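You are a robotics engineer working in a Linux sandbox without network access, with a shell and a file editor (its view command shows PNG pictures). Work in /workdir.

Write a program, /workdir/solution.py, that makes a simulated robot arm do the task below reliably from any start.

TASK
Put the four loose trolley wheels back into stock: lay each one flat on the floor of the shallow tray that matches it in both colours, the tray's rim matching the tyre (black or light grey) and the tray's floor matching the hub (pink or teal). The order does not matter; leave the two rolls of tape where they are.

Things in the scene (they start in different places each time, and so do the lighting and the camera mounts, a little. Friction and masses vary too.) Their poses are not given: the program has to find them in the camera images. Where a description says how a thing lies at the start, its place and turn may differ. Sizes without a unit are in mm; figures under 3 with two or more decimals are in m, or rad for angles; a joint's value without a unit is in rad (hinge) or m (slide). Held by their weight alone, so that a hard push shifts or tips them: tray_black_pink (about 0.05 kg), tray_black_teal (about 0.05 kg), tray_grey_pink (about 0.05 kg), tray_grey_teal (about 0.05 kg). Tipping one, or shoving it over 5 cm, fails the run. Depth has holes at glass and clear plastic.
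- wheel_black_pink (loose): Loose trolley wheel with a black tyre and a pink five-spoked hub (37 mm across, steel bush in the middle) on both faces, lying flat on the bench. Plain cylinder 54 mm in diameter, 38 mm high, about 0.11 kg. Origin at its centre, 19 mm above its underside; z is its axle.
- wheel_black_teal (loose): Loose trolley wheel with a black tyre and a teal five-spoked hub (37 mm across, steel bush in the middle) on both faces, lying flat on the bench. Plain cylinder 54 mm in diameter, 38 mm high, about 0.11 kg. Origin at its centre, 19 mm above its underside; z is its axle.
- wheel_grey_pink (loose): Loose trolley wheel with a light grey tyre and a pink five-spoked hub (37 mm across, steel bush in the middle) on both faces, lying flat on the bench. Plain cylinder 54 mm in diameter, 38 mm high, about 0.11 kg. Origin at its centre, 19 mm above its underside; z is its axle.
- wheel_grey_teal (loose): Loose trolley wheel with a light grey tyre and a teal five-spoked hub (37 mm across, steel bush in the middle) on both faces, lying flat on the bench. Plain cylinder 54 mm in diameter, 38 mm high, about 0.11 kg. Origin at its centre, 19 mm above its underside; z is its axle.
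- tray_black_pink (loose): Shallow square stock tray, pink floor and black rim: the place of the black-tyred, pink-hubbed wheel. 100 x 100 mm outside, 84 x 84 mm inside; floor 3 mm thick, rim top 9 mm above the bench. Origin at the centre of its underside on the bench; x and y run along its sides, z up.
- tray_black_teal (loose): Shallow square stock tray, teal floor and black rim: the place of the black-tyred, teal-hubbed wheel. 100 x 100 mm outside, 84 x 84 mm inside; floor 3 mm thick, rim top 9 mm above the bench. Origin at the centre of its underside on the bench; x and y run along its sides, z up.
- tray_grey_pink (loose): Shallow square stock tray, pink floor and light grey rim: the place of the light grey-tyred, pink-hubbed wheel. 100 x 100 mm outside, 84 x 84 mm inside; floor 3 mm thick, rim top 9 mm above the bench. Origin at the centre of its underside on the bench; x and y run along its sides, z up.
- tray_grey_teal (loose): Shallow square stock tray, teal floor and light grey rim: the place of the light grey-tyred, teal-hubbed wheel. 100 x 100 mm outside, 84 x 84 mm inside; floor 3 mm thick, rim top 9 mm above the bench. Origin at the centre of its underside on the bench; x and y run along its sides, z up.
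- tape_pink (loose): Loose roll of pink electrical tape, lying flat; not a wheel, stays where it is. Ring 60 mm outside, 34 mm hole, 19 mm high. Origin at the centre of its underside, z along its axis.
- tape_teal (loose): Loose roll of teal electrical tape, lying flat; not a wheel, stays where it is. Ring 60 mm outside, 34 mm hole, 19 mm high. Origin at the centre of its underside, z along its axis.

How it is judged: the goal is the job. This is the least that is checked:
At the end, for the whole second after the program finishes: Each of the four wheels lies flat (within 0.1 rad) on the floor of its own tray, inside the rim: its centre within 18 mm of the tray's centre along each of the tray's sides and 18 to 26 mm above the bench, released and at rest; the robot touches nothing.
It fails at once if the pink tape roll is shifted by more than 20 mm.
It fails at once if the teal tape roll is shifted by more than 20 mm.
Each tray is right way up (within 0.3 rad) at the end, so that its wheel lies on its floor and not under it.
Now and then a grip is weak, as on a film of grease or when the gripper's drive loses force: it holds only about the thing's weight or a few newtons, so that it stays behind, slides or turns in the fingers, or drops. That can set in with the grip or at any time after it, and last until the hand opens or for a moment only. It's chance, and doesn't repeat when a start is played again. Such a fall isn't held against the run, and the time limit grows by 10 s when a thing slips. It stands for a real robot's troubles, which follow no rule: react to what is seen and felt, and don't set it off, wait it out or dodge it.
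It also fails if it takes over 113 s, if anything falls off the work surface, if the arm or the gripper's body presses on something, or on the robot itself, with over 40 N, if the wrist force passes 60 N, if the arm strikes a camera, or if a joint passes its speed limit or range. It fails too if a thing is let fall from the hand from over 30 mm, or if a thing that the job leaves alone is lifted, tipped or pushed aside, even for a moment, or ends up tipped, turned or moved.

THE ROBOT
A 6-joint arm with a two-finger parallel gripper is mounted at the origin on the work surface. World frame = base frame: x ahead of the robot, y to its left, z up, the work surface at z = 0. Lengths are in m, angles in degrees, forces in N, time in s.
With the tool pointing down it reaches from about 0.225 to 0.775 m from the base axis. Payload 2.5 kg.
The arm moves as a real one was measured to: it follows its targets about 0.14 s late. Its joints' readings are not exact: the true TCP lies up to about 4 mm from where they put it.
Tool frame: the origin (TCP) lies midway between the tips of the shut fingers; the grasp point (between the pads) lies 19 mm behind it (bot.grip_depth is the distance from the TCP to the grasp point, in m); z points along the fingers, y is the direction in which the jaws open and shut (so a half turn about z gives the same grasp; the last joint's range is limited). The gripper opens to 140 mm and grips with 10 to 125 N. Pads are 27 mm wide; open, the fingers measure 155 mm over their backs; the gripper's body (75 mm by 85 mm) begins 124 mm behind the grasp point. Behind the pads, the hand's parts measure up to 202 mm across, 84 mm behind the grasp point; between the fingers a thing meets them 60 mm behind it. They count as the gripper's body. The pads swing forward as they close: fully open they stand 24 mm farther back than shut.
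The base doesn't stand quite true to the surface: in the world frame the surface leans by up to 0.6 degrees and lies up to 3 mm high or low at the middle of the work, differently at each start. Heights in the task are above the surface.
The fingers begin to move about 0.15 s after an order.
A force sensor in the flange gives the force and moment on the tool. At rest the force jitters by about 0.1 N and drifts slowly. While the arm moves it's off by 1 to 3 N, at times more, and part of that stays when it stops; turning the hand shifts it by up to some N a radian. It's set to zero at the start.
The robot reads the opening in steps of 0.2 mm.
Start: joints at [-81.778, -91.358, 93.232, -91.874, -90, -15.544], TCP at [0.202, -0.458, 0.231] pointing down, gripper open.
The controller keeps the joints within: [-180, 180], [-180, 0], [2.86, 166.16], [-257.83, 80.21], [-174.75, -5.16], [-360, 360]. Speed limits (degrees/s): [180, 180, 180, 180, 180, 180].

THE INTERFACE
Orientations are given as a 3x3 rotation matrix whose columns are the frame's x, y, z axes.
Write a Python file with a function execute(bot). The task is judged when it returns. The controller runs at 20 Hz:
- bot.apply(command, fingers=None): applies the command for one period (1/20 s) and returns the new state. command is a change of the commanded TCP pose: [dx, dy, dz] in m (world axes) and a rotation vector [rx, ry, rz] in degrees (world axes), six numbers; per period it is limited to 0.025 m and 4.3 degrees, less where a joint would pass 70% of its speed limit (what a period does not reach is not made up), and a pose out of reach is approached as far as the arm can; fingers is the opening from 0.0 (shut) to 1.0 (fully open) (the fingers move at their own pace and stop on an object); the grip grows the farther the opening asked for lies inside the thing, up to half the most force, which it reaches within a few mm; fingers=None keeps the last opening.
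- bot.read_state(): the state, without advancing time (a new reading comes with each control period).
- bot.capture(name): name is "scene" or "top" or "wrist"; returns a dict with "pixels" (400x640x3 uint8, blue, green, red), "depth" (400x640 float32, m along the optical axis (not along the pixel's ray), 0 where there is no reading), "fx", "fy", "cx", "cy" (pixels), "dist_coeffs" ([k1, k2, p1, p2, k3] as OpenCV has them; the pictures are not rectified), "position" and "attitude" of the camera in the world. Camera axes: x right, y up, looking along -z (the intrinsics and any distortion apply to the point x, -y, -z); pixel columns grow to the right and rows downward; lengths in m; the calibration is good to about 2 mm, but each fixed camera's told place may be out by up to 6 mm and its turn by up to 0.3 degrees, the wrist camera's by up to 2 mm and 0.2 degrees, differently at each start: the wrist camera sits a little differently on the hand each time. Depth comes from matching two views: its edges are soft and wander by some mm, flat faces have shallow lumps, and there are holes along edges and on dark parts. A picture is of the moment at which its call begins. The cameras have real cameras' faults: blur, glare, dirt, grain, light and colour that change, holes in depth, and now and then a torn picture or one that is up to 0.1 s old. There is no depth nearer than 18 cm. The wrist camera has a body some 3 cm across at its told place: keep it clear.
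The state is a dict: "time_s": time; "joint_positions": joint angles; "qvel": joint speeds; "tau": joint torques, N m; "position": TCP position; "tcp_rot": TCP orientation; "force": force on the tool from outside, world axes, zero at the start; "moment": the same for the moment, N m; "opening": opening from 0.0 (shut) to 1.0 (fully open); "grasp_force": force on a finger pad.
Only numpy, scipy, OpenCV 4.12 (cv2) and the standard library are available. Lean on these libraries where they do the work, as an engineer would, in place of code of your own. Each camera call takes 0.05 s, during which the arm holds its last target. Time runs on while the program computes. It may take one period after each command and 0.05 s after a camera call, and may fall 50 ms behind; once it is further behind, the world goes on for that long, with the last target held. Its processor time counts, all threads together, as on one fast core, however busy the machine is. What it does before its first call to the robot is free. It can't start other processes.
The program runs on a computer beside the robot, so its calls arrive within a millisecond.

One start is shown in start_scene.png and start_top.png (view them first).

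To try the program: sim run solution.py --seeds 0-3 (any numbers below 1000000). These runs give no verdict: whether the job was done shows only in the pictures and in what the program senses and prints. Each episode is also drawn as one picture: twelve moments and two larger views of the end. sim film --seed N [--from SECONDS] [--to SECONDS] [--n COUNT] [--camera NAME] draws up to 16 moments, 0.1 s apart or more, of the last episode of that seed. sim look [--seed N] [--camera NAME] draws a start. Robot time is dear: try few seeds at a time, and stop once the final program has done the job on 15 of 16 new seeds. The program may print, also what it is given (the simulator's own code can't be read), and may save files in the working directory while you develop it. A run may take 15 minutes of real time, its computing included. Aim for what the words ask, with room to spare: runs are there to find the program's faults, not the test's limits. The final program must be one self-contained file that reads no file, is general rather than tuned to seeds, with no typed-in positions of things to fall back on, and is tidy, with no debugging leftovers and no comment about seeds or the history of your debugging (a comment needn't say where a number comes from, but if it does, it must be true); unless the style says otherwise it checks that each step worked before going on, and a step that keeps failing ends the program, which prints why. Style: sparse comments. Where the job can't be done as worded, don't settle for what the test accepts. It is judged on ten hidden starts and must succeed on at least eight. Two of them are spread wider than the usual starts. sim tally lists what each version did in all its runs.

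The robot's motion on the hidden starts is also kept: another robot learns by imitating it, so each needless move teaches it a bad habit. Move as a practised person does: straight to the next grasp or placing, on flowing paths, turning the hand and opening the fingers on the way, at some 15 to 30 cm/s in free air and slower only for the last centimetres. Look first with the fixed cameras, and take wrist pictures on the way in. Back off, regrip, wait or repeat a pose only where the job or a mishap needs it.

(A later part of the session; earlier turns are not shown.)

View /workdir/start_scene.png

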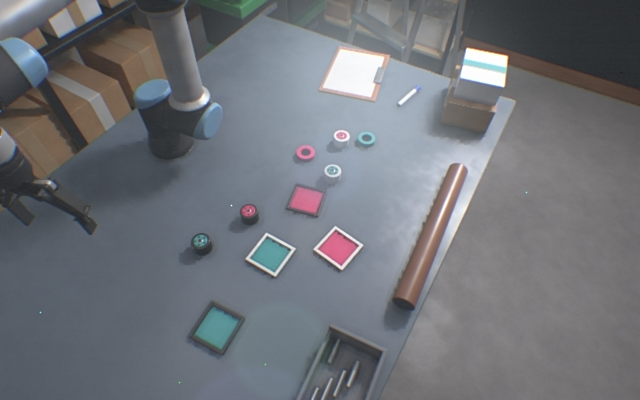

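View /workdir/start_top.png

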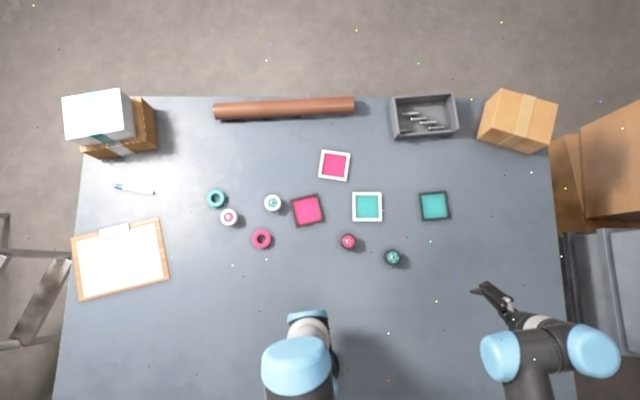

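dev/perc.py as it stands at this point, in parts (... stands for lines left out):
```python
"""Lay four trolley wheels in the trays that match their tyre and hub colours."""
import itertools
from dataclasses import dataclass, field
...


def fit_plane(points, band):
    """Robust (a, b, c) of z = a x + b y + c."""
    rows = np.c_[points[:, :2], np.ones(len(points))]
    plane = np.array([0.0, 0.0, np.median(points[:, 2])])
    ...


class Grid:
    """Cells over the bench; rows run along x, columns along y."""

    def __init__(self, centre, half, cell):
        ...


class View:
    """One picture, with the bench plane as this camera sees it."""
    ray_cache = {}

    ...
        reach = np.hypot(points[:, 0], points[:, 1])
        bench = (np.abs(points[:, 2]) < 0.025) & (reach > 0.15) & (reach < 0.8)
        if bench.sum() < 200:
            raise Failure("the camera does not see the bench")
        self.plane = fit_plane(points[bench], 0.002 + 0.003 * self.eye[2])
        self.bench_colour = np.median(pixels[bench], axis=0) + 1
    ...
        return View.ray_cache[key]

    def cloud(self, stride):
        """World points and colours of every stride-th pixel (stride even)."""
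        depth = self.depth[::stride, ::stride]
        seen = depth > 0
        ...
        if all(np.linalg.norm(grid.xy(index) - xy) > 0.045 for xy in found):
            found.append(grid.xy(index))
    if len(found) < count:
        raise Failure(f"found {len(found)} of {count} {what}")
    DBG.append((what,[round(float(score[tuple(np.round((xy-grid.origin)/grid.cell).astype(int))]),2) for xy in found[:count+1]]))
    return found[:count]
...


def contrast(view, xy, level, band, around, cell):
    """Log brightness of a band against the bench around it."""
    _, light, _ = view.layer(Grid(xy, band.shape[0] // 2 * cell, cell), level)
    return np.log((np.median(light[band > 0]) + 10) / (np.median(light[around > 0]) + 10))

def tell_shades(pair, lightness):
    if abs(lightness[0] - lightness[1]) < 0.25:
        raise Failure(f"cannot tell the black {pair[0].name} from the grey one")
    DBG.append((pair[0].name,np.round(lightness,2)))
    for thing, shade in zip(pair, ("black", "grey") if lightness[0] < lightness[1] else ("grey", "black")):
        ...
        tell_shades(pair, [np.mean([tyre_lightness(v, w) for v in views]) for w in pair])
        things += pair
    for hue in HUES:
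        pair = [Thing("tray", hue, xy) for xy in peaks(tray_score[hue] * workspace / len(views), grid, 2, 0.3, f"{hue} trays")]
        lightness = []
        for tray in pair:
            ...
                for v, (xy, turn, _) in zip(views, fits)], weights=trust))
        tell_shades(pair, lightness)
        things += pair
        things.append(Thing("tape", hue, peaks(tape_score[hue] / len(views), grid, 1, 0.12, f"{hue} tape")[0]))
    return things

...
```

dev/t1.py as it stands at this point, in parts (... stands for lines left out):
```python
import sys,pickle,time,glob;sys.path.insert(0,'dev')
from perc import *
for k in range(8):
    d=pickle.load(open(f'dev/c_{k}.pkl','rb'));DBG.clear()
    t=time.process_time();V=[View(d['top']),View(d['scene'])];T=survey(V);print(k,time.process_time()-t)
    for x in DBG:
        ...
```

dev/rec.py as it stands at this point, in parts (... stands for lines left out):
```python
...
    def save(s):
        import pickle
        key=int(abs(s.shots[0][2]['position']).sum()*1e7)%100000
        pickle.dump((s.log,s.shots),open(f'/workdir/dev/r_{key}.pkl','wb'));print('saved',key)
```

```bash
cd /workdir; cat > solution.py <<'E'
"""Lay four trolley wheels in the trays that match their tyre and hub colours."""
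import itertools
from dataclasses import dataclass, field

import cv2
import numpy as np
from scipy import ndimage
from scipy.optimize import least_squares
from scipy.spatial.transform import Rotation

cv2.setNumThreads(1)

WHEEL_R, WHEEL_H, HUB_R = 0.027, 0.038, 0.0185
TRAY_IN, TRAY_OUT, FLOOR_H, RIM_H = 0.042, 0.050, 0.003, 0.009
TAPE_IN, TAPE_R, TAPE_H = 0.017, 0.030, 0.019
HUES = {"pink": 1.0, "teal": -1.0}
UP = np.array([0.0, 0.0, 1.0])

PERIOD = 0.05
REACH = (0.225, 0.775)
STROKE, PAD_HALF, PAD_THICK = 0.140, 0.0135, 0.008
OPEN_SPAN, NARROW_SPAN, GRIP_SPAN, EMPTY_SPAN = 0.082, 0.068, 0.039, 0.046
TIP_PAST_CENTRE = 0.006
HAND_LENGTH = 0.34
TRAVEL_Z = 0.095
CRUISE, ACCEL, TURN_RATE = 0.28, 0.8, np.radians(60)
OVERTRAVEL = 0.007
MAX_LEAN = np.radians(50)
TRIES = 5


class Failure(Exception):
    """The job cannot go on."""


class Mishap(Exception):
    """A step went wrong; the wheel has to be found and taken again."""


@dataclass(eq=False)
class Thing:
    kind: str
    hue: str
    xy: np.ndarray
    height: float = 0.0  # of its centre above the bench
    shade: str = ""
    turn: float = 0.0
    axle: np.ndarray = field(default_factory=UP.copy)
    seen_close: bool = False

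    @property
    def name(self):
        return " ".join(filter(None, (self.shade, self.hue, self.kind)))


# ---------------------------------------------------------------- geometry

def unit(v):
    return v / max(np.linalg.norm(v), 1e-9)


def tilt(axle):
    return np.arccos(min(1.0, abs(axle[2])))


def swing(a, b):
    """The shortest rotation from direction a to direction b."""
    return Rotation.align_vectors([b], [a])[0]


def shorten(v, limit):
    return v * min(1.0, limit / max(np.linalg.norm(v), 1e-9))


def half_height(axle):
    return WHEEL_H / 2 * np.cos(tilt(axle)) + WHEEL_R * np.sin(tilt(axle))


def fit_plane(points, band):
    """Robust (a, b, c) of z = a x + b y + c."""
    rows = np.c_[points[:, :2], np.ones(len(points))]
    plane = np.array([0.0, 0.0, np.median(points[:, 2])])
    for width in (4 * band, 2 * band, band, band):
        near = np.abs(points[:, 2] - rows @ plane) < width
        plane = np.linalg.lstsq(rows[near], points[near, 2], rcond=None)[0]
    return plane


def plane_z(plane, xy):
    return xy @ plane[:2] + plane[2]


def cylinder_distance(points, centre, axle, radius=WHEEL_R, height=WHEEL_H):
    offset = points - centre
    along = offset @ axle
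    side = np.sqrt(np.maximum((offset ** 2).sum(axis=1) - along ** 2, 0)) - radius
    end = np.abs(along) - height / 2
    return np.minimum(np.maximum(side, end), 0) + np.hypot(np.maximum(side, 0), np.maximum(end, 0))


def fit_wheel(points, eye, axle):
    """Centre, axle and share of points explained, starting from a guess of the axle."""
    points = points[::1 + len(points) // 350]
    start = np.median(points, axis=0)
    start = start + unit(start - eye) * WHEEL_H / 2
    across = swing(UP, axle).as_matrix()[:, :2]

    def pose(p):
        return start + p[:3] * 0.01, unit(axle + across @ p[3:] * 0.3)

    result = least_squares(lambda p: cylinder_distance(points, *pose(p)) * 1000, np.zeros(5),
                           loss="cauchy", max_nfev=20, ftol=1e-3)
    centre, axle = pose(result.x)
    in_front = (points - centre) @ unit(eye - centre) > -0.005
    return centre, axle if axle[2] > 0 else -axle, np.mean((np.abs(result.fun) < 2) & in_front)


def fit_wheel_any_way(points, eye, axles):
    return max((fit_wheel(points, eye, unit(np.array(a, float))) for a in axles), key=lambda fit: fit[2])


# ---------------------------------------------------------------- pictures

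def ring(inner, outer, cell, size=None):
    n = int(np.ceil((size or outer) / cell))
    r = np.hypot(*np.mgrid[-n:n + 1, -n:n + 1]) * cell
    return ((r >= inner) & (r <= outer)).astype(np.float32)


def square(inner, outer, turn, cell, size=0.075):
    n = int(np.ceil(size / cell))
    x, y = np.mgrid[-n:n + 1, -n:n + 1] * cell
    c, s = np.cos(turn), np.sin(turn)
    r = np.maximum(np.abs(c * x + s * y), np.abs(c * y - s * x))
    return ((r >= inner) & (r <= outer)).astype(np.float32)


def mean_over(image, kernel):
    return cv2.filter2D(image.astype(np.float32), -1, kernel / kernel.sum(), borderType=cv2.BORDER_CONSTANT)


class Grid:
    """Cells over the bench; rows run along x, columns along y."""

    def __init__(self, centre, half, cell):
        n = np.round(np.broadcast_to(half, 2) / cell).astype(int)
        self.cell, self.shape, self.origin = cell, tuple(2 * n + 1), np.asarray(centre) - n * cell

    def xy(self, index):
        return self.origin + np.asarray(index) * self.cell

    def index(self, xy):
        return tuple(np.round((xy - self.origin) / self.cell).astype(int).T)

    def distance(self, xy):
        return np.linalg.norm(self.xy(np.moveaxis(np.indices(self.shape), 0, -1)) - xy, axis=-1)


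class View:
    """One picture, with the bench plane as this camera sees it."""
    ray_cache = {}

    def __init__(self, shot):
        self.pixels, self.depth, self.eye = shot["pixels"], shot["depth"], np.asarray(shot["position"])
        self.matrix = np.array([[shot["fx"], 0, shot["cx"]], [0, shot["fy"], shot["cy"]], [0, 0, 1]])
        self.dist = np.asarray(shot["dist_coeffs"], float)
        self.axes = np.asarray(shot["attitude"]) * [1, -1, -1]
        points, pixels = self.cloud(8)
        reach = np.hypot(points[:, 0], points[:, 1])
        bench = (np.abs(points[:, 2]) < 0.03) & (reach > 0.15) & (reach < REACH[1] + 0.05)
        if bench.sum() < 100:
            raise Mishap("the camera does not see the bench")
        self.plane = fit_plane(points[bench], 0.001 + 0.004 * self.eye[2])
        self.bench_colour = np.median(pixels[bench], axis=0).astype(np.float32) + 1

    def rays(self):
        key = self.matrix.tobytes()
        if key not in View.ray_cache:
            uv = np.indices(self.depth.shape[::-1], np.float32).T[::2, ::2]
            flat = cv2.undistortPoints(uv.reshape(-1, 1, 2), self.matrix, self.dist)
            View.ray_cache[key] = cv2.convertPointsToHomogeneous(flat).reshape(*uv.shape[:2], 3)
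        return View.ray_cache[key]

    def cloud(self, stride):
        """World points and colours of every stride-th pixel (stride even)."""
        depth = self.depth[::stride, ::stride]
        seen = depth > 0
        local = self.rays()[::stride // 2, ::stride // 2][seen] * depth[seen, None]
        return local @ self.axes.T + self.eye, self.pixels[::stride, ::stride][seen]

    def layer(self, grid, level):
        """Tint (pink > 0 > teal), brightness and height (NaN in holes) on the rays through a level above the bench."""
        a, b, _ = self.plane
        corner = np.append(grid.origin, plane_z(self.plane, grid.origin) + level) - self.eye
        to_ray = self.axes.T @ np.c_[grid.cell * np.array([0, 1, b]), grid.cell * np.array([1, 0, a]), corner]
        maps = cv2.initUndistortRectifyMap(self.matrix, self.dist, np.linalg.inv(to_ray), np.eye(3),
                                           grid.shape[::-1], cv2.CV_32FC1)
        pixels = cv2.remap(self.pixels, *maps, cv2.INTER_LINEAR)
        depth = cv2.remap(self.depth, *maps, cv2.INTER_NEAREST)
        row, col = np.indices(grid.shape, np.float32)
        expected = to_ray[2, 0] * col + to_ray[2, 1] * row + to_ray[2, 2]
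        above = self.eye[2] - plane_z(self.plane, self.eye[:2]) - level
        height = np.where(depth > 0, level + above * (1 - depth / expected), np.nan)
        _, green, red = cv2.split(pixels / self.bench_colour)
        return (red - green) / (red + green + 0.4), cv2.cvtColor(pixels, cv2.COLOR_BGR2GRAY), height

    def contrast(self, xy, level, band, around, cell):
        """Log brightness of a band against the bench around it."""
        light = self.layer(Grid(xy, len(band) // 2 * cell, cell), level)[1]
        return np.log((np.median(light[band > 0]) + 10) / (np.median(light[around > 0]) + 10))


def best_match(image, seen, templates, grid, reach):
    """Place, number and correlation of the best (inside, region) template, over the cells that are seen."""
    n, middle = int(reach / grid.cell), grid.shape[0] // 2
    half = len(templates[0][0]) // 2 + n
    window = (slice(middle - half, middle + half + 1),) * 2
    weight = seen[window].astype(np.float32)
    value = (image[window] * weight).astype(np.float32)

    def total(a, kernel):
        return cv2.matchTemplate(a, kernel, cv2.TM_CCORR)

    best = (grid.xy((middle, middle)), 0, 0.0)
    for number, (inside, region) in enumerate(templates):
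        count = total(weight, region) + 1
        share, mean = total(weight, inside) / count, total(value, region) / count
        spread = share * (1 - share) * (total(value * value, region) / count - mean ** 2)
        score = (total(value, inside) / count - share * mean) / np.sqrt(np.maximum(spread, 1e-6))
        score *= np.minimum(1, count / (0.3 * region.sum()))
        if score.max() > best[2]:
            best = (grid.xy(np.argwhere(score > score.max() - 0.003).mean(axis=0) + middle - n), number, score.max())
    return best


def locate_tray(view, tray, turns, cell, reach=0.02):
    grid = Grid(tray.xy, 0.08 + reach, cell)
    tint, _, height = view.layer(grid, (FLOOR_H + RIM_H) / 2)
    templates = [(square(0, TRAY_IN, t, cell), square(0, TRAY_OUT + 0.004, t, cell)) for t in turns]
    xy, number, score = best_match(tint * HUES[tray.hue], height < 0.018, templates, grid, reach)
    return xy, turns[number], score


# ---------------------------------------------------------------- survey with the fixed cameras

def peaks(scores, allowed, grid, count, least, what):
    """The strongest places in the cameras' score maps; one camera's good view is enough."""
    score = (np.mean(scores, axis=0) + np.max(scores, axis=0)) / 2 * allowed
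    found = []
    while len(found) < count:
        if score.max() < least:
            raise Mishap(f"found {len(found)} of {count} {what}")
        index = np.unravel_index(score.argmax(), score.shape)
        found.append(grid.xy(index))
        cv2.circle(score, tuple(map(int, index[::-1])), int(0.05 / grid.cell), 0, -1)
    return found


def tell_shades(pair, lightness):
    if abs(lightness[0] - lightness[1]) < 0.2:
        raise Mishap(f"cannot tell the black {pair[0].name} from the grey one")
    for rank, shade in zip(np.argsort(lightness), ("black", "grey")):
        pair[rank].shade = shade


def tyre_lightness(view, wheel, cell=0.002):
    grid = Grid(wheel.xy, 0.05, cell)
    tint = view.layer(grid, WHEEL_H)[0] * HUES[wheel.hue]
    template = (ring(0, HUB_R, cell, WHEEL_R), ring(0, WHEEL_R, cell))
    xy, _, score = best_match(tint, np.ones(grid.shape), [template], grid, 0.014)
    tyre = ring(HUB_R + 0.002, WHEEL_R - 0.001, cell, 0.06)
    return view.contrast(xy, WHEEL_H, tyre, ring(0.04, 0.06, cell), cell), max(score, 0.1) ** 2


def survey_wheels(views, grid, allowed):
    scores, hub_tint = [], 0
    for view in views:
        tint, _, height = view.layer(grid, WHEEL_H)
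        face = mean_over(np.where(np.isnan(height), 0.4, np.abs(height - WHEEL_H) < 0.011), ring(0, WHEEL_R, grid.cell))
        hub = mean_over(tint, ring(0, HUB_R - 0.002, grid.cell))
        crowding = mean_over(height > 0.027, ring(0.035, 0.046, grid.cell))
        scores.append(face * np.minimum(0.5 + np.abs(hub) / 0.12, 1) - crowding)
        hub_tint = hub_tint + hub
    places = sorted(peaks(scores, allowed, grid, 4, 0.35, "wheels"), key=lambda xy: -hub_tint[grid.index(xy)])
    wheels = [Thing("wheel", hue, xy, WHEEL_H / 2) for hue, xy in zip(("pink", "pink", "teal", "teal"), places)]
    for pair in (wheels[:2], wheels[2:]):
        readings = [np.array([tyre_lightness(view, wheel) for view in views]) for wheel in pair]
        tell_shades(pair, [np.average(r[:, 0], weights=r[:, 1]) for r in readings])
    return wheels


def survey_tapes(views, grid, allowed):
    layers = [view.layer(grid, TAPE_H) for view in views]
    tapes = []
    for hue, sign in HUES.items():
        rolls = [np.clip(sign * tint / 0.12, 0, 1) * (np.abs(height - TAPE_H) < 0.008) for tint, _, height in layers]
        scores = [mean_over(r, ring(TAPE_IN, TAPE_R, grid.cell)) - mean_over(r, ring(0, 0.01, grid.cell)) / 2
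                  for r in rolls]
        tapes.append(Thing("tape", hue, peaks(scores, allowed, grid, 1, 0.12, f"{hue} tape")[0], TAPE_H / 2))
    return tapes


def survey_trays(views, grid, allowed):
    layers = [view.layer(grid, FLOOR_H) for view in views]
    trays = []
    for hue, sign in HUES.items():
        scores = [mean_over(np.clip(sign * tint / 0.12, 0, 1) * ~(height > 0.014), ring(0, TRAY_IN + 0.004, grid.cell))
                  for tint, _, height in layers]
        pair = [Thing("tray", hue, xy) for xy in peaks(scores, allowed, grid, 2, 0.25, f"{hue} trays")]
        lightness = []
        for tray in pair:
            fits = [locate_tray(view, tray, np.radians(np.arange(0, 90, 6)), grid.cell) for view in views]
            trust = [max(score, 0.1) ** 6 for _, _, score in fits]
            tray.xy = np.average([xy for xy, _, _ in fits], axis=0, weights=trust)
            tray.turn = fits[np.argmax(trust)][1]
            rims = [view.contrast(xy, RIM_H, square(TRAY_IN + 0.002, TRAY_OUT - 0.001, turn, 0.002),
                                  square(TRAY_OUT + 0.007, TRAY_OUT + 0.015, turn, 0.002), 0.002)
                    for view, (xy, turn, _) in zip(views, fits)]
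            lightness.append(np.average(rims, weights=trust))
        tell_shades(pair, lightness)
        trays += pair
    return trays


def survey(views):
    grid = Grid((0.45, 0.0), (0.36, 0.72), 0.003)
    reach = grid.distance((0, 0))
    allowed = (reach > REACH[0] - 0.03) & (reach < REACH[1] + 0.03)
    found = []
    for search in (survey_wheels, survey_tapes):
        found.append(search(views, grid, allowed))
        for thing in found[-1]:
            allowed &= grid.distance(thing.xy) > 0.05
    return (*found, survey_trays(views, grid, allowed))


# ---------------------------------------------------------------- motion

class Route:
    """An arc that leaves and arrives vertically, with its speed limits and the turn of the hand."""

    def __init__(self, start, end, height, straight, tail_speed, overtravel=0.0):
        (a, self.first), (d, self.last) = start, end
        self.end = d
        b, c = np.append(a[:2], max(height, a[2])), np.append(d[:2], max(height, d[2]))
        cut = shorten((c - b) / 2, 0.11)
        rise, fall = min(straight, b[2] - a[2]), min(straight, c[2] - d[2])
        t = np.linspace(0, 1, 40)[:, None]
        bends = [(1 - t) ** 2 * p + 2 * t * (1 - t) * q + t ** 2 * r
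                 for p, q, r in ((a + rise * UP, b, b + cut), (c - cut, c, d + fall * UP))]
        corners = np.vstack([a, *bends, d, d - overtravel * UP])
        along = np.r_[0, np.cumsum(np.linalg.norm(np.diff(corners, axis=0), axis=1) + 1e-9)]
        self.length, self.total = along[-2], along[-1]
        self.s, step = np.linspace(0, self.total, int(self.total / 0.001) + 3, retstep=True)
        self.points = np.column_stack([np.interp(self.s, along, x) for x in corners.T])

        begin = min(rise + 0.01, (b[2] - a[2]))
        self.turning = (begin, max(self.length - fall - 0.02, begin + 0.005))
        self.turn = (self.last * self.first.inv()).as_rotvec()
        turn_speed = TURN_RATE * (self.turning[1] - begin) / (1.5 * np.linalg.norm(self.turn) + 1e-6)
        bend = np.linalg.norm(ndimage.gaussian_filter1d(np.gradient(np.gradient(self.points, step, axis=0), step, axis=0),
                                                        5, axis=0), axis=1)
        limit = np.minimum(CRUISE, np.sqrt(1.5 * ACCEL / (bend + 1e-6)))
        limit = np.minimum(limit, np.where((self.s >= begin) & (self.s <= self.turning[1]), turn_speed, np.inf))
        limit = np.minimum(limit, tail_speed(np.maximum(self.length - self.s, 0)))
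        braking = limit ** 2 + 2 * ACCEL * self.s
        self.limit = np.sqrt(np.minimum.accumulate(braking[::-1])[::-1] - 2 * ACCEL * self.s)

    def speed(self, s):
        return np.interp(s, self.s, self.limit)

    def pose(self, s):
        u = np.interp(s, self.turning, (0, 1))
        return (np.array([np.interp(s, self.s, x) for x in self.points.T]),
                Rotation.from_rotvec(self.turn * u * u * (3 - 2 * u)) * self.first)


def stopping(left):
    return 0.02 + np.sqrt(0.7 * left)


def landing(left):
    return 0.02 + 1.5 * left + 40 * left ** 2


class Arm:
    def __init__(self, bot):
        self.bot, self.state = bot, bot.read_state()
        self.position, self.rotation = self.measured
        self.goal = self.measured
        self.velocity, self.span, self.paused = np.zeros(3), STROKE, False
        self.forces = [self.state["force"]]

    @property
    def measured(self):
        return np.array(self.state["position"]), Rotation.from_matrix(self.state["tcp_rot"])

    @property
    def opening(self):
        return self.state["opening"] * STROKE

    @property
    def push(self):
        """Force on the tool beyond its recent level."""
        return self.forces[-1] - np.median(self.forces[-12:], axis=0)

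    def step(self, position, rotation):
        """One period towards a pose, within what the controller carries out in full."""
        move, turn = position - self.position, (rotation * self.rotation.inv()).as_rotvec(degrees=True)
        base_turn = np.degrees(np.linalg.norm(move) / np.linalg.norm(self.position[:2]))
        share = 1 / max(1, np.linalg.norm(move) / 0.024, np.linalg.norm(turn) / 4.2,
                        (np.linalg.norm(turn) + base_turn) / 5.8)
        self.state = self.bot.apply(np.r_[move, turn] * share, self.span / STROKE)
        self.position = self.position + move * share
        self.rotation = Rotation.from_rotvec(turn * share, degrees=True) * self.rotation
        self.forces.append(self.state["force"])

    def hold_until(self, done, periods):
        for _ in range(periods):
            if done():
                return True
            self.step(self.position, self.rotation)
        return done()

    def give_way(self):
        """Take back the part of the command that the arm has not yet followed."""
        self.velocity = np.zeros(3)
        self.step(self.measured[0], self.rotation)

    def capture(self, camera):
        self.state = self.bot.read_state()
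        self.paused = True
        return View(self.bot.capture(camera))

    def follow(self, route, gate=0.0):
        """Move along a route, yielding the distance left each period.

        Changes to self.goal are blended in; the last `gate` metres wait for them.
        """
        self.goal, self.paused = (route.end, route.last), False
        s, speed, shift, twist = 0.0, 0.0, np.zeros(3), np.zeros(3)
        coast, coasted, pose = self.velocity, np.zeros(3), (self.position, self.rotation)
        while True:
            for _ in range(2 if self.paused else 1):
                coast = coast - shorten(coast, 1.5 * ACCEL * PERIOD)
                coasted = coasted + coast * PERIOD
                off = self.goal[0] - route.end - shift
                askew = (self.goal[1] * route.last.inv()).as_rotvec() - twist
                shift = shift + shorten(0.4 * off, 0.004)
                twist = twist + shorten(0.4 * askew, TURN_RATE * PERIOD)
                waiting = route.length - s < gate and (np.linalg.norm(off) > 0.004 or np.linalg.norm(askew) > 0.06)
                speed = min(speed + ACCEL * PERIOD, route.speed(s + speed * PERIOD / 2))
                if waiting:
                    speed = max(speed - 3 * ACCEL * PERIOD, 0)
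                s = min(s + speed * PERIOD, route.total)
                position, rotation = route.pose(s)
                self.velocity = (position + shift + coasted - pose[0]) / PERIOD
                pose = (position + shift + coasted, Rotation.from_rotvec(twist) * rotation)
            self.paused = False
            self.step(*pose)
            yield route.length - s
            if s >= route.total and np.linalg.norm(off) < 0.001 and np.linalg.norm(self.position - pose[0]) < 0.001:
                self.velocity = np.zeros(3)
                return

    def route_to(self, end, height, straight, tail_speed=stopping, overtravel=0.0):
        return Route((self.position, self.rotation), end, height, straight, tail_speed, overtravel)

    def rise(self, z):
        end = np.append(self.position[:2], max(z, self.position[2] + 0.005))
        return self.follow(self.route_to((end, self.rotation), end[2], 0.0))


def upright(rotation):
    return swing(rotation.apply(UP), -UP) * rotation


def reach_cost(position, rotation):
    """How far a leaning hand puts the wrist outside comfortable reach."""
    wrist = np.linalg.norm((position - HAND_LENGTH * rotation.apply(UP))[:2])
    return 30 * max(0, 0.3 - wrist, wrist - max(0.72, np.linalg.norm(position[:2])))


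# ---------------------------------------------------------------- the job

class Job:
    def __init__(self, bot):
        self.arm = Arm(bot)
        self.home = self.arm.measured
        self.planes = []
        self.unchecked = None
        for tries_left in reversed(range(TRIES)):
            try:
                views = [self.arm.capture("top"), self.arm.capture("scene")]
                self.wheels, self.tapes, self.trays = survey(views)
                break
            except Mishap as why:
                if not tries_left:
                    raise Failure(f"the survey keeps failing: {why}")
        self.survey_plane = np.mean([view.plane for view in views], axis=0)

    def tray_of(self, wheel):
        return next(t for t in self.trays if (t.hue, t.shade) == (wheel.hue, wheel.shade))

    def others(self, wheel):
        return [t for t in self.wheels + self.tapes if t is not wheel]

    def above_bench(self, xy, height):
        """A world point; the median keeps a stale picture from spoiling the bench level."""
        planes = self.planes[-5:] if len(self.planes) > 2 else self.planes + [self.survey_plane]
        return np.append(xy, np.median([plane_z(plane, xy) for plane in planes]) + height)

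    def look(self):
        view = self.arm.capture("wrist")
        self.planes.append(view.plane)
        return view

    def loose_points(self, view, wheel, stride=2, margin=0.008):
        """Points above the trays that belong neither to the hand nor to another thing; z is height above the bench."""
        points = view.cloud(stride)[0]
        height = points[:, 2] - plane_z(view.plane, points[:, :2])
        raised = (height > RIM_H + 0.005) & (height < 0.085)
        position, rotation = self.arm.measured
        x, y, z = ((points[raised] - position) @ rotation.as_matrix()).T
        hand = (z < 0.004) & (np.abs(x) < 0.025) & (np.abs(np.abs(y) - self.arm.opening / 2 - 0.01) < 0.016)
        points = np.c_[points[raised, :2], height[raised]][~hand]
        for thing in self.others(wheel):
            size = (TAPE_R, TAPE_H) if thing.kind == "tape" else (WHEEL_R, WHEEL_H)
            points = points[cylinder_distance(points, np.append(thing.xy, thing.height), thing.axle, *size) > margin]
        return points

    def spot_wheel(self, view, wheel):
        """(x, y, height) and axle of a wheel near where it is expected, or None."""
        points = self.loose_points(view, wheel)
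        points = points[cylinder_distance(points, np.append(wheel.xy, wheel.height), wheel.axle) < 0.02]
        whole = np.pi * (WHEEL_R * view.matrix[0, 0] / 2 / np.linalg.norm(view.eye - np.append(wheel.xy, WHEEL_H))) ** 2
        if len(points) < 0.5 * whole:
            return None
        centre, axle, share = fit_wheel(points, view.eye, wheel.axle)
        return (centre, axle) if share > 0.6 and np.linalg.norm(centre[:2] - wheel.xy) < 0.028 else None

    def spot_held(self, view, held):
        """Centre and axle of the wheel in the tool frame, or None."""
        position, rotation = self.arm.measured
        points = view.cloud(4)[0]
        points = (points[points[:, 2] - plane_z(view.plane, points[:, :2]) > RIM_H + 0.005] - position) @ rotation.as_matrix()
        points = points[(np.abs(points[:, 1]) < WHEEL_R - 0.005) & (np.linalg.norm(points - held[0], axis=1) < 0.045)]
        if len(points) < 80:
            return None
        eye = rotation.inv().apply(view.eye - position)
        centre, axle, share = fit_wheel(points, eye, held[1])
        if share < 0.7:
            centre, axle, share = fit_wheel_any_way(points, eye, [(1, 0, 1), (-1, 0, 1), (1, 0, 0)])
        if share < 0.7 or abs(axle[1]) > 0.3:
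            return None
        return centre * [1, 0, 1], unit(axle * [1, 0, 1])

    def in_tray(self, wheel):
        tray = self.tray_of(wheel)
        offset = Rotation.from_rotvec(-tray.turn * UP).apply(np.append(wheel.xy - tray.xy, 0))
        return np.abs(offset).max() < 0.016 and tilt(wheel.axle) < 0.07 and wheel.height < FLOOR_H + WHEEL_H / 2 + 0.0025

    def finger_room(self, wheel, rotation, span):
        pads = [(x, side * y, 0) for x in (-PAD_HALF, 0, PAD_HALF) for y in (span / 2, span / 2 + PAD_THICK)
                for side in (-1, 1)]
        places = wheel.xy + rotation.apply(pads)[:, :2]
        centres = np.array([thing.xy for thing in self.others(wheel)])
        return np.linalg.norm(places[:, None] - centres, axis=2).min() - TAPE_R

    def choose_grasp(self, wheel):
        """The hand's orientation across the tyre that needs the least turn and leaves the fingers room."""
        if tilt(wheel.axle) < np.radians(25):
            lean = swing(UP, wheel.axle if tilt(wheel.axle) > 0.06 else UP)
            options = [lean * Rotation.from_rotvec(yaw * UP, degrees=True) * upright(self.arm.rotation)
                       for yaw in range(-90, 91, 6)]
        else:
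            # On its tyre: lean half of the way now and the other half when laying it down.
            options = []
            for face in (wheel.axle, -wheel.axle)[:1 + int(wheel.axle[2] < 0.15)]:
                z = -unit(face + UP)
                for y in (unit(np.cross(UP, face)), unit(np.cross(face, UP))):
                    options.append(Rotation.from_matrix(np.c_[np.cross(y, z), y, z]))
        centre = np.append(wheel.xy, wheel.height)
        return min(options, key=lambda r: (r * self.arm.rotation.inv()).magnitude() + reach_cost(centre, r)
                   + 150 * max(0, 0.022 - self.finger_room(wheel, r, OPEN_SPAN)))

    def grasp_pose(self, wheel, rotation):
        return self.above_bench(wheel.xy, wheel.height) + rotation.apply(UP) * TIP_PAST_CENTRE, rotation

    def laying_pose(self, tray, held, rotation):
        """The pose nearest to a given orientation that lays the held wheel flat in the tray."""
        axle = rotation.apply(held[1] if held[1][2] < 0 else -held[1])
        lean = np.arccos(min(1, abs(held[1][2])))
        if lean < 0.05:
            rotation = upright(rotation)
        else:
            rotation = swing(axle, UP) * rotation
            excess = swing(rotation.apply(UP), -UP).as_rotvec() * max(0, 1 - MAX_LEAN / lean)
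            rotation = Rotation.from_rotvec(excess) * rotation
            yaws = np.radians(np.arange(-180, 180, 15))
            rotation = Rotation.from_rotvec(UP * min(yaws, key=lambda yaw: abs(yaw) + reach_cost(
                np.append(tray.xy, 0), Rotation.from_rotvec(yaw * UP) * rotation))) * rotation
        centre = self.above_bench(tray.xy, FLOOR_H + half_height(rotation.apply(held[1])))
        return centre - rotation.apply(held[0]), rotation

    def check_laid(self):
        """Look back at the wheel just released; true once it is seen lying well."""
        wheel = self.unchecked
        fit = self.spot_wheel(self.look(), wheel)
        if fit is not None:
            (*xy, wheel.height), wheel.axle = fit
            wheel.xy = np.array(xy)
            if self.in_tray(wheel):
                self.unchecked = None
        return self.unchecked is None

    def watch_departure(self, moves):
        """Pass the moves on, checking the last wheel as the hand lifts off it."""
        looks = 0
        for left in moves:
            if self.unchecked and self.arm.measured[0][2] > self.release_z + 0.015 + 0.015 * looks:
                looks += 1
                if not self.check_laid() and looks == 3:
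                    break
            else:
                yield left
        if self.unchecked:
            raise Mishap(f"the {self.unchecked.name} is not seen flat in its tray")

    def pick(self, wheel):
        arm = self.arm
        rotation = self.choose_grasp(wheel)
        span = OPEN_SPAN if self.finger_room(wheel, rotation, OPEN_SPAN) > 0.005 else NARROW_SPAN
        goal = self.grasp_pose(wheel, rotation)
        route = arm.route_to(goal, max(TRAVEL_Z, goal[0][2] + 0.075), 0.03)
        expected, sightings = np.append(wheel.xy, wheel.height), []
        marks = [m for m in (0.18, 0.12) if m < route.length - 0.06] + [0.07]
        for left in self.watch_departure(arm.follow(route, gate=0.055)):
            arm.span = span
            if left < 0.05 and arm.push[2] > 10:
                arm.give_way()
                raise Mishap(f"the fingers met something beside the {wheel.name}")
            if marks and left < marks[0]:
                marks.pop(0)
                fit = self.spot_wheel(self.look(), wheel)
                if fit is not None:
                    sightings.append(fit[0])
                    *xy, wheel.height = np.median(sightings + [expected] * (len(sightings) == 2), axis=0)
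                    wheel.xy = np.array(xy)
                    arm.goal = self.grasp_pose(wheel, rotation)
                elif not marks and not sightings:
                    raise Mishap(f"the {wheel.name} is not where it was expected")
        if not wheel.seen_close:
            wheel.seen_close = True
            for thing in self.wheels + self.tapes + self.trays:
                if not thing.seen_close:
                    thing.xy = thing.xy + wheel.xy - expected[:2]

        arm.span = GRIP_SPAN
        arm.hold_until(lambda: arm.state["grasp_force"] > 25 and arm.opening < 2 * WHEEL_R + 0.003, 14)
        if not EMPTY_SPAN < arm.opening < 2 * WHEEL_R + 0.004:
            raise Mishap(f"the fingers did not close on the {wheel.name}")
        return -TIP_PAST_CENTRE * UP, unit(rotation.inv().apply(wheel.axle if tilt(wheel.axle) > 0.06 else UP) * [1, 0, 1])

    def carry_height(self, wheel, tray):
        """How high the wheel's underside travels: over whatever stands near the way."""
        way = np.linspace(wheel.xy, tray.xy, 40)
        tops = [2 * t.height for t in self.others(wheel) if np.linalg.norm(way - t.xy, axis=1).min() < 0.085]
        return max(tops + [TAPE_H, wheel.height - half_height(wheel.axle)]) + 0.027

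    def carry(self, wheel, held):
        """Take the wheel to its tray and lower it until it touches; false if it was stopped on the way."""
        arm, tray = self.arm, self.tray_of(wheel)
        goal = self.laying_pose(tray, held, arm.rotation)
        height = goal[0][2] + self.carry_height(wheel, tray) + 0.015 * (tilt(wheel.axle) > 0.3)
        route = arm.route_to(goal, height, 0.016, landing, OVERTRAVEL)
        expected, sightings = tray.xy, []
        marks = [m for m in (0.16, 0.09) if m < route.length - 0.03] + [0.035]
        for left in arm.follow(route, gate=0.035):
            position, rotation = arm.measured
            if arm.opening < EMPTY_SPAN and arm.state["grasp_force"] < 5:
                raise Mishap(f"the {wheel.name} slipped out of the fingers")
            wheel.xy = (position + rotation.apply(held[0]))[:2]
            gap = position[2] - arm.goal[0][2]
            if left < 0.045 and arm.push[2] > (3 if gap < 0.004 else 7):
                return gap < 0.022
            if marks and left < marks[0]:
                marks.pop(0)
                view = self.look()
                held = self.spot_held(view, held) or held
                xy, _, score = locate_tray(view, tray, [tray.turn], 0.002)
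                if score > 0.8:
                    sightings.append(xy)
                    tray.xy = np.median(sightings + [expected] * (len(sightings) == 2), axis=0)
                    tray.seen_close = True
                arm.goal = self.laying_pose(tray, held, arm.goal[1])
        return True

    def lay(self, wheel, held):
        arm = self.arm
        for _ in range(TRIES):
            landed = self.carry(wheel, held)
            arm.give_way()
            if landed:
                break
            held = self.spot_held(self.look(), held) or held
        else:
            raise Failure(f"something keeps stopping the {wheel.name} above its tray")
        self.release()
        wheel.height, wheel.axle = FLOOR_H + WHEEL_H / 2, UP
        self.unchecked, self.release_z = wheel, arm.position[2]

    def release(self):
        self.arm.span = OPEN_SPAN
        if not self.arm.hold_until(lambda: self.arm.opening > 2 * WHEEL_R + 0.004, 40):
            raise Failure("the fingers do not open")

    def stray(self, view, wheel, margin):
        """Points of the wheel-sized lump nearest to where the wheel was last known, or None."""
        points = self.loose_points(view, wheel, margin=margin)
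        reach = np.linalg.norm(points[:, :2], axis=1)
        points = points[(points[:, 2] > 0.024) & (reach > REACH[0] - 0.06) & (reach < REACH[1] + 0.06)]
        grid = Grid((0, 0), 0.9, 0.008)
        filled = np.zeros(grid.shape, bool)
        filled[grid.index(points[:, :2])] = True
        labels = ndimage.label(filled, np.ones((3, 3)))[0][grid.index(points[:, :2])]
        lumps = [points[labels == label] for label in np.unique(labels)]
        lumps = [p for p in lumps if len(p) > 20 and p[:, 2].max() > 0.032
                 and 0.03 < np.ptp(p[:, :2], axis=0).min() and np.ptp(p[:, :2], axis=0).max() < 0.09]
        return min(lumps, key=lambda p: np.linalg.norm(p[:, :2].mean(axis=0) - wheel.xy), default=None)

    def find_below(self, wheel):
        """Fit the wheel in wrist pictures until two agree that it lies still."""
        last, misses = None, 0
        for _ in range(10):
            view = self.look()
            points = self.stray(view, wheel, 0.008)
            share = 0
            if points is not None:
                axles = [UP, (1, 0, 0.3), (0, 1, 0.3), (-1, 0, 0.3), (0, -1, 0.3), (1, 1, 0), (1, -1, 0)]
                centre, axle, share = fit_wheel(points, view.eye, wheel.axle)
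                if share < 0.85:
                    centre, axle, share = fit_wheel_any_way(points, view.eye, axles)
            if share < 0.65:
                misses += 1
                if misses == 2:
                    return False
                continue
            wheel.xy, wheel.height, wheel.axle, wheel.seen_close = centre[:2], centre[2], axle, True
            if last is not None and np.linalg.norm(centre - last) < 0.002:
                return True
            last = centre
            self.arm.hold_until(lambda: False, 1)
        return False

    def find(self, wheel):
        """After a mishap: look under the hand, else with the fixed cameras, else with the arm out of their way."""
        arm = self.arm
        self.unchecked = None
        if arm.opening > EMPTY_SPAN:
            self.release()
        for _ in arm.rise(TRAVEL_Z):
            arm.span = OPEN_SPAN
        for attempt in range(TRIES):
            if self.find_below(wheel):
                return
            lumps = [self.stray(arm.capture(camera), wheel, 0.016) for camera in ("top", "scene")]
            places = [p[:, :2].mean(axis=0) for p in lumps if p is not None]
            if places:
                wheel.xy = min(places, key=lambda xy: np.linalg.norm(xy - wheel.xy))
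                if not REACH[0] < np.linalg.norm(wheel.xy) < REACH[1]:
                    raise Failure(f"the {wheel.name} has rolled out of reach")
            end = np.append(wheel.xy, TRAVEL_Z + 0.025) if places or not attempt else self.home[0]
            for _ in arm.follow(arm.route_to((end, upright(arm.rotation)), end[2], 0.0)):
                pass
        raise Failure(f"the {wheel.name} cannot be found")

    def shortest_order(self):
        def travel(order):
            stops = [self.arm.position[:2]] + [t.xy for w in order for t in (w, self.tray_of(w))]
            return np.linalg.norm(np.diff(stops, axis=0), axis=1).sum()
        return list(min(itertools.permutations(self.wheels), key=travel))

    def run(self):
        waiting, mishaps = self.shortest_order(), dict.fromkeys(self.wheels, 0)
        while waiting or self.unchecked:
            try:
                if waiting:
                    self.lay(waiting[0], self.pick(waiting[0]))
                    waiting.pop(0)
                else:
                    for _ in self.watch_departure(self.arm.rise(TRAVEL_Z)):
                        pass
            except Mishap as why:
                print(f"{self.arm.state['time_s']:.1f} s: {why}")
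                wheel = self.unchecked or waiting.pop(0)
                mishaps[wheel] += 1
                if mishaps[wheel] > TRIES:
                    raise Failure(f"too many mishaps with the {wheel.name}")
                self.find(wheel)
                if not self.in_tray(wheel):
                    waiting.insert(0, wheel)


def execute(bot):
    try:
        Job(bot).run()
        print("All four wheels were seen lying in their trays.")
    except (Failure, Mishap) as why:
        print(f"Stopped: {why}")
E
cat > dev/wrap_tail.py <<'E'

import time as _t
_ex=execute
LOG=[]
def _trace(cls,name,fmt):
    f=getattr(cls,name)
    def g(self,*a,**k):
        t=_t.process_time();r=f(self,*a,**k);LOG.append(f"{self.arm.state['time_s']:.2f} {name} {(_t.process_time()-t)*1e3:.0f}ms "+fmt(self,a,r));return r
    setattr(cls,name,g)
mm=lambda v:str(np.round(np.asarray(v)*1e3,1).tolist())
_trace(Job,'spot_wheel',lambda s,a,r:a[1].name+' '+('None' if r is None else f"{mm(r[0])} d={mm(r[0][:2]-a[1].xy)} tilt {np.degrees(tilt(r[1])):.1f}"))
_trace(Job,'spot_held',lambda s,a,r:'None' if r is None else f"{mm(r[0])} tilt {np.degrees(tilt(r[1])):.1f}")
_trace(Job,'carry',lambda s,a,r:f"{r} gap {mm(s.arm.measured[0]-s.arm.goal[0])} push {s.arm.push.round(1)}")
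_trace(Job,'pick',lambda s,a,r:f"{a[0].name} open {s.arm.opening*1e3:.1f} F {s.arm.state['grasp_force']:.0f} err {mm(s.arm.measured[0]-s.arm.goal[0])} room {s.finger_room(a[0],s.arm.rotation,OPEN_SPAN)*1e3:.0f}")
_trace(Job,'check_laid',lambda s,a,r:f"{r}")
_trace(Job,'find_below',lambda s,a,r:f"{r} {mm(a[0].xy)} h {a[0].height*1e3:.1f} tilt {np.degrees(tilt(a[0].axle)):.1f}")
_lt=locate_tray
def locate_tray(v,tr,turns,*a):
    r=_lt(v,tr,turns,*a)
    if len(turns)<10: LOG.append(f"     tray {mm(r[0])} d={mm(r[0]-tr.xy)} {r[2]:.2f}")
    return r
_run=Job.run
def run(self):
    try:_run(self)
    finally: print('final',[(w.name,mm(w.xy-self.tray_of(w).xy),round(w.height*1e3,1),round(np.degrees(tilt(w.axle)),1)) for w in self.wheels])
Job.run=run
def execute(bot):
    bot=Rec(bot)
    try:_ex(bot)
    finally:
        key=bot.save();open(f'/workdir/dev/l_{key}.txt','w').write('\n'.join(LOG)+'\n')
E
sed -i "s/print('saved',key)/print('saved',key);return key/" dev/rec.py
cat > dev/go.sh <<'E'
cd /workdir; cat solution.py dev/rec.py dev/wrap_tail.py $2 > dev/w.py; sim run dev/w.py --seeds $1
E
cat > dev/t1.py <<'E'
import sys,pickle,time,glob;sys.path.insert(0,'.')
from solution import *
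for k in range(8):
    d=pickle.load(open(f'dev/c_{k}.pkl','rb'))
    t=time.process_time();V=[View(d['top']),View(d['scene'])];T=sum(survey(V),[]);print(k,time.process_time()-t)
    print([(t.name,np.round(t.xy*1000).tolist()) for t in T])
E
OMP_NUM_THREADS=1 python3 dev/t1.py && bash dev/go.sh 0-1; cat dev/l_*.txt
```

```text
0 0.3022925839999999
[('black pink wheel', [447.0, 345.0]), ('grey pink wheel', [438.0, -237.0]), ('grey teal wheel', [531.0, -153.0]), ('black teal wheel', [507.0, 408.0]), ('pink tape', [453.0, 225.0]), ('teal tape', [600.0, -321.0]), ('black pink tray', [461.0, 117.0]), ('grey pink tray', [516.0, -427.0]), ('black teal tray', [627.0, 256.0]), ('grey teal tray', [648.0, -19.0])]
1 0.279153683
[('black pink wheel', [705.0, 39.0]), ('grey pink wheel', [594.0, -246.0]), ('grey teal wheel', [420.0, -285.0]), ('black teal wheel', [561.0, -357.0]), ('pink tape', [660.0, 222.0]), ('teal tape', [600.0, 300.0]), ('black pink tray', [483.0, 144.0]), ('grey pink tray', [511.0, -473.0]), ('black teal tray', [447.0, -20.0]), ('grey teal tray', [443.0, 292.0])]
2 0.27394900499999986
[('black pink wheel', [528.0, -276.0]), ('grey pink wheel', [642.0, -234.0]), ('grey teal wheel', [633.0, 159.0]), ('black teal wheel', [507.0, 489.0]), ('pink tape', [408.0, 357.0]), ('teal tape', [681.0, -9.0]), ('grey pink tray', [388.0, -359.0]), ('black pink tray', [444.0, 120.0]), ('black teal tray', [402.0, -164.0]), ('grey teal tray', [559.0, 297.0])]
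3 0.2792076430000001
[('black pink wheel', [630.0, -69.0]), ('grey pink wheel', [411.0, -351.0]), ('grey teal wheel', [606.0, 237.0]), ('black teal wheel', [510.0, -327.0]), ('pink tape', [492.0, 210.0]), ('teal tape', [477.0, -171.0]), ('black pink tray', [597.0, 398.0]), ('grey pink tray', [360.0, 238.0]), ('black teal tray', [618.0, -300.0]), ('grey teal tray', [582.0, 86.0])]
4 0.27748642300000004
[('black pink wheel', [486.0, -150.0]), ('grey pink wheel', [567.0, -165.0]), ('grey teal wheel', [549.0, 411.0]), ('black teal wheel', [570.0, -45.0]), ('pink tape', [597.0, -339.0]), ('teal tape', [651.0, 186.0]), ('grey pink tray', [700.0, 80.0]), ('black pink tray', [497.0, 301.0]), ('black teal tray', [442.0, -334.0]), ('grey teal tray', [505.0, 153.0])]
5 0.27538747399999997
[('black pink wheel', [474.0, 450.0]), ('grey pink wheel', [381.0, 267.0]), ('grey teal wheel', [375.0, -237.0]), ('black teal wheel', [708.0, 105.0]), ('pink tape', [570.0, -381.0]), ('teal tape', [396.0, -324.0]), ('black pink tray', [482.0, -90.0]), ('grey pink tray', [490.0, 288.0]), ('black teal tray', [637.0, 222.0]), ('grey teal tray', [705.0, -94.0])]
6 0.272896045
[('black pink wheel', [675.0, 75.0]), ('grey pink wheel', [558.0, -81.0]), ('grey teal wheel', [645.0, -249.0]), ('black teal wheel', [603.0, -177.0]), ('pink tape', [636.0, 210.0]), ('teal tape', [396.0, 363.0]), ('black pink tray', [476.0, 244.0]), ('grey pink tray', [473.0, -332.0]), ('black teal tray', [621.0, 321.0]), ('grey teal tray', [533.0, 95.0])]
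7 0.27598211400000006
[('black pink wheel', [675.0, 21.0]), ('grey pink wheel', [444.0, 420.0]), ('grey teal wheel', [639.0, 132.0]), ('black teal wheel', [579.0, 291.0]), ('pink tape', [495.0, 195.0]), ('teal tape', [561.0, -390.0]), ('black pink tray', [480.0, -259.0]), ('grey pink tray', [454.0, 79.0]), ('black teal tray', [444.0, -434.0]), ('grey teal tray', [526.0, -66.0])]
seed 0: ran (21.83 s, 0.38 s of it while the program computed)
  peaks (forces smoothed over 0.04 s; joint_speed as a share of its limit): {'wrist_N': 35.85, 'joint_speed': 0.33}
  printed:
    final [('black pink wheel', '[-3.5, 0.8]', np.float64(22.4), np.float64(0.5)), ('grey pink wheel', '[-0.1, -0.5]', np.float64(22.4), np.float64(0.3)), ('grey teal wheel', '[-1.1, 1.6]', np.float64(22.3), np.float64(0.2)), ('black teal wheel', '[0.4, -0.7]', np.float64(22.4), np.float64(0.4))]
    All four wheels were seen lying in their trays.
    saved 75714
seed 1: ran (22.22 s, 0.32 s of it while the program computed)
  peaks (forces smoothed over 0.04 s; joint_speed as a share of its limit): {'wrist_N': 27.51, 'joint_speed': 0.25}
  printed:
    final [('black pink wheel', '[2.3, 0.9]', np.float64(22.3), np.float64(0.5)), ('grey pink wheel', '[1.2, 0.1]', np.float64(22.4), np.float64(0.2)), ('grey teal wheel', '[1.6, 0.6]', np.float64(22.3), np.float64(0.7)), ('black teal wheel', '[0.7, 0.9]', np.float64(22.4), np.float64(0.7))]
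    All four wheels were seen lying in their trays.
    saved 29919
seed 0 drawn, picture: /workdir/pics/film_11_0.png
seed 1 drawn, picture: /workdir/pics/film_11_1.png
2 run
1.32 spot_wheel 4ms grey teal wheel [417.5, -284.4, 19.8] d=[-2.5, 0.6] tilt 1.8
1.52 spot_wheel 4ms grey teal wheel [418.4, -284.8, 19.2] d=[0.8, -0.5] tilt 0.8
1.72 spot_wheel 8ms grey teal wheel [418.9, -285.0, 19.2] d=[0.5, -0.2] tilt 0.3
2.52 pick 88ms grey teal wheel open 50.7 F 62 err [0.3, -0.3, 0.6] room 91
4.42 spot_held 4ms [1.0, -0.0, -5.7] tilt 0.3
     tray [444.9, 290.6] d=[4.0, -2.0] 0.55
4.67 spot_held 4ms [1.1, -0.0, -5.7] tilt 0.0
     tray [448.3, 289.3] d=[7.3, -3.3] 0.92
4.92 spot_held 4ms [0.9, -0.0, -5.5] tilt 0.1
     tray [448.3, 289.3] d=[-0.0, 0.0] 0.89
5.77 carry 77ms True gap [0.1, 0.0, 0.0] push [-2.9 -1.2 16.6]
6.32 spot_wheel 4ms grey teal wheel [449.8, 289.9, 22.3] d=[1.4, 0.6] tilt 0.7
6.32 check_laid 10ms True
7.22 spot_wheel 4ms black pink wheel [708.6, 46.1, 19.3] d=[5.2, 6.9] tilt 0.3
7.47 spot_wheel 8ms black pink wheel [708.1, 44.9, 19.3] d=[-0.4, -1.2] tilt 0.5
7.62 spot_wheel 8ms black pink wheel [708.2, 45.6, 19.4] d=[0.1, 0.7] tilt 0.3
8.47 pick 69ms black pink wheel open 50.7 F 64 err [0.4, -0.0, 0.6] room 149
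9.17 spot_held 4ms [0.1, -0.0, -5.0] tilt 0.0
     tray [488.6, 136.1] d=[2.0, -14.0] 0.75
9.42 spot_held 4ms [-0.1, -0.0, -4.9] tilt 0.1
     tray [490.6, 138.1] d=[4.0, -12.0] 0.94
9.67 spot_held 8ms [0.1, -0.0, -5.0] tilt 0.2
     tray [490.6, 138.1] d=[0.0, 0.0] 0.96
10.52 carry 99ms True gap [0.3, -0.0, 0.6] push [-3.4  0.  23.1]
11.07 spot_wheel 4ms black pink wheel [492.9, 139.0, 22.3] d=[1.9, 0.9] tilt 0.5
11.07 check_laid 12ms True
12.12 spot_wheel 4ms grey pink wheel None
12.32 spot_wheel 4ms grey pink wheel [603.4, -259.5, 19.3] d=[6.2, -20.1] tilt 0.4
12.52 spot_wheel 8ms grey pink wheel [603.1, -258.9, 19.3] d=[-0.3, 0.6] tilt 0.9
13.32 pick 109ms grey pink wheel open 50.7 F 64 err [0.3, -0.1, 0.6] room 49
14.07 spot_held 0ms [-1.6, -0.0, -5.3] tilt 0.1
     tray [517.2, -479.6] d=[-3.0, 6.0] 0.95
14.32 spot_held 4ms [-2.0, -0.0, -5.0] tilt 0.4
     tray [516.2, -479.6] d=[-1.0, 0.0] 0.95
14.62 spot_held 4ms [-1.8, -0.0, -5.1] tilt 0.6
     tray [515.2, -477.6] d=[-2.0, 2.0] 0.96
15.47 carry 98ms True gap [0.2, -0.2, -0.2] push [-0.6  1.3 14.1]
16.02 spot_wheel 8ms grey pink wheel [517.4, -479.4, 22.4] d=[1.1, 0.4] tilt 0.2
16.02 check_laid 16ms True
16.37 spot_wheel 8ms black teal wheel [558.9, -356.3, 19.4] d=[-11.3, 13.6] tilt 1.6
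16.52 spot_wheel 8ms black teal wheel [559.3, -356.4, 19.4] d=[0.4, -0.1] tilt 0.8
17.37 pick 88ms black teal wheel open 50.7 F 64 err [0.2, -0.3, 0.6] room 61
18.47 spot_held 0ms [0.3, -0.0, -5.9] tilt 0.7
     tray [449.7, -27.5] d=[4.0, -8.0] 0.71
18.72 spot_held 4ms [0.4, -0.0, -5.9] tilt 0.4
     tray [450.7, -27.5] d=[5.0, -8.0] 0.72
18.97 spot_held 4ms [0.8, -0.0, -5.9] tilt 0.2
     tray [451.7, -25.5] d=[6.0, -6.0] 0.88
19.97 carry 109ms True gap [0.1, -0.1, -0.1] push [-0.6  0.3  5.4]
20.52 spot_wheel 8ms black teal wheel [452.5, -24.6, 22.4] d=[0.7, 1.0] tilt 0.7
20.52 check_laid 15ms True
1.57 spot_wheel 8ms black pink wheel [526.9, -270.7, 19.4] d=[-1.1, 5.3] tilt 0.8
1.82 spot_wheel 8ms black pink wheel [527.7, -270.8, 19.3] d=[0.8, -0.0] tilt 1.0
1.97 spot_wheel 4ms black pink wheel [528.4, -271.2, 19.4] d=[0.7, -0.4] tilt 0.8
2.82 pick 87ms black pink wheel open 50.7 F 63 err [0.3, -0.2, 0.6] room 43
4.12 spot_held 0ms [1.1, 0.0, -5.2] tilt 0.4
     tray [463.6, 121.2] d=[20.0, -4.0] 0.42
4.37 spot_held 4ms [1.3, 0.0, -5.1] tilt 0.3
     tray [451.6, 117.2] d=[8.0, -8.0] 0.29
4.62 spot_held 0ms [1.1, 0.0, -5.2] tilt 0.5
     tray [441.6, 125.2] d=[-2.0, 0.0] 0.78
5.47 carry 74ms True gap [0.6, -0.0, 0.2] push [-6.1 -0.3 27.4]
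6.02 spot_wheel 4ms black pink wheel [443.6, 124.7, 22.4] d=[-0.6, -0.4] tilt 0.5
6.02 check_laid 9ms True
6.32 spot_wheel 4ms grey teal wheel [635.6, 165.7, 19.4] d=[2.9, 1.5] tilt 0.9
6.57 spot_wheel 8ms grey teal wheel [635.6, 165.0, 19.4] d=[-0.0, -0.7] tilt 0.1
6.72 spot_wheel 8ms grey teal wheel [635.4, 164.7, 19.2] d=[-0.2, -0.3] tilt 0.2
7.57 pick 72ms grey teal wheel open 50.5 F 64 err [0.3, -0.0, 0.6] room 115
7.97 spot_held 4ms [1.0, 0.0, -4.6] tilt 0.1
     tray [553.6, 283.0] d=[-8.0, -20.0] 0.42
8.22 spot_held 4ms [0.8, 0.0, -4.5] tilt 0.3
     tray [555.6, 297.0] d=[-6.0, -6.0] 0.53
8.47 spot_held 4ms [0.7, 0.0, -4.6] tilt 0.2
     tray [557.6, 297.0] d=[-4.0, -6.0] 0.73
9.32 carry 81ms True gap [-0.0, -0.0, 0.2] push [-2.6 -1.  11.9]
9.87 spot_wheel 8ms grey teal wheel [561.1, 302.7, 22.3] d=[-0.5, -0.3] tilt 0.2
9.87 check_laid 17ms True
10.22 spot_wheel 0ms black teal wheel None
10.42 spot_wheel 8ms black teal wheel [501.7, 493.7, 19.3] d=[-7.8, -1.3] tilt 0.5
10.62 spot_wheel 8ms black teal wheel [502.3, 493.9, 19.2] d=[0.5, 0.2] tilt 0.4
11.42 pick 99ms black teal wheel open 50.7 F 64 err [0.3, 0.2, 0.7] room 86
13.72 spot_held 3ms [-0.0, 0.0, -5.8] tilt 0.6
     tray [405.7, -167.0] d=[8.0, -8.0] 0.78
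13.97 spot_held 4ms [-0.1, 0.0, -5.6] tilt 0.7
     tray [405.7, -167.0] d=[8.0, -8.0] 0.96
14.22 spot_held 0ms [-0.2, 0.0, -5.8] tilt 0.2
     tray [403.7, -167.0] d=[-2.0, 0.0] 0.90
15.07 carry 134ms True gap [0.4, -0.4, 0.1] push [-3.5  3.3 27.6]
15.62 spot_wheel 8ms black teal wheel [404.1, -167.6, 22.4] d=[0.0, -0.3] tilt 0.4
15.62 check_laid 18ms True
16.12 spot_wheel 8ms grey pink wheel [645.3, -230.0, 19.3] d=[8.0, -0.9] tilt 1.1
16.32 spot_wheel 4ms grey pink wheel [645.2, -229.9, 19.3] d=[-0.1, 0.1] tilt 0.1
16.52 spot_wheel 4ms grey pink wheel [644.4, -230.0, 19.5] d=[-0.8, -0.1] tilt 0.3
17.32 pick 113ms grey pink wheel open 50.5 F 64 err [0.3, -0.1, 0.6] room 163
18.17 spot_held 4ms [0.2, 0.0, -4.7] tilt 0.4
     tray [391.1, -363.3] d=[0.0, -8.0] 0.92
18.42 spot_held 4ms [0.1, 0.0, -4.7] tilt 0.3
     tray [391.1, -361.3] d=[0.0, 2.0] 0.91
18.67 spot_held 4ms [0.0, 0.0, -4.7] tilt 0.5
     tray [391.1, -360.3] d=[0.0, 1.0] 0.94
19.52 carry 107ms True gap [0.2, -0.4, 0.4] push [-1.6  3.6 23.4]
20.07 spot_wheel 8ms grey pink wheel [391.0, -361.8, 22.4] d=[-0.3, -0.1] tilt 0.3
20.07 check_laid 14ms True
```

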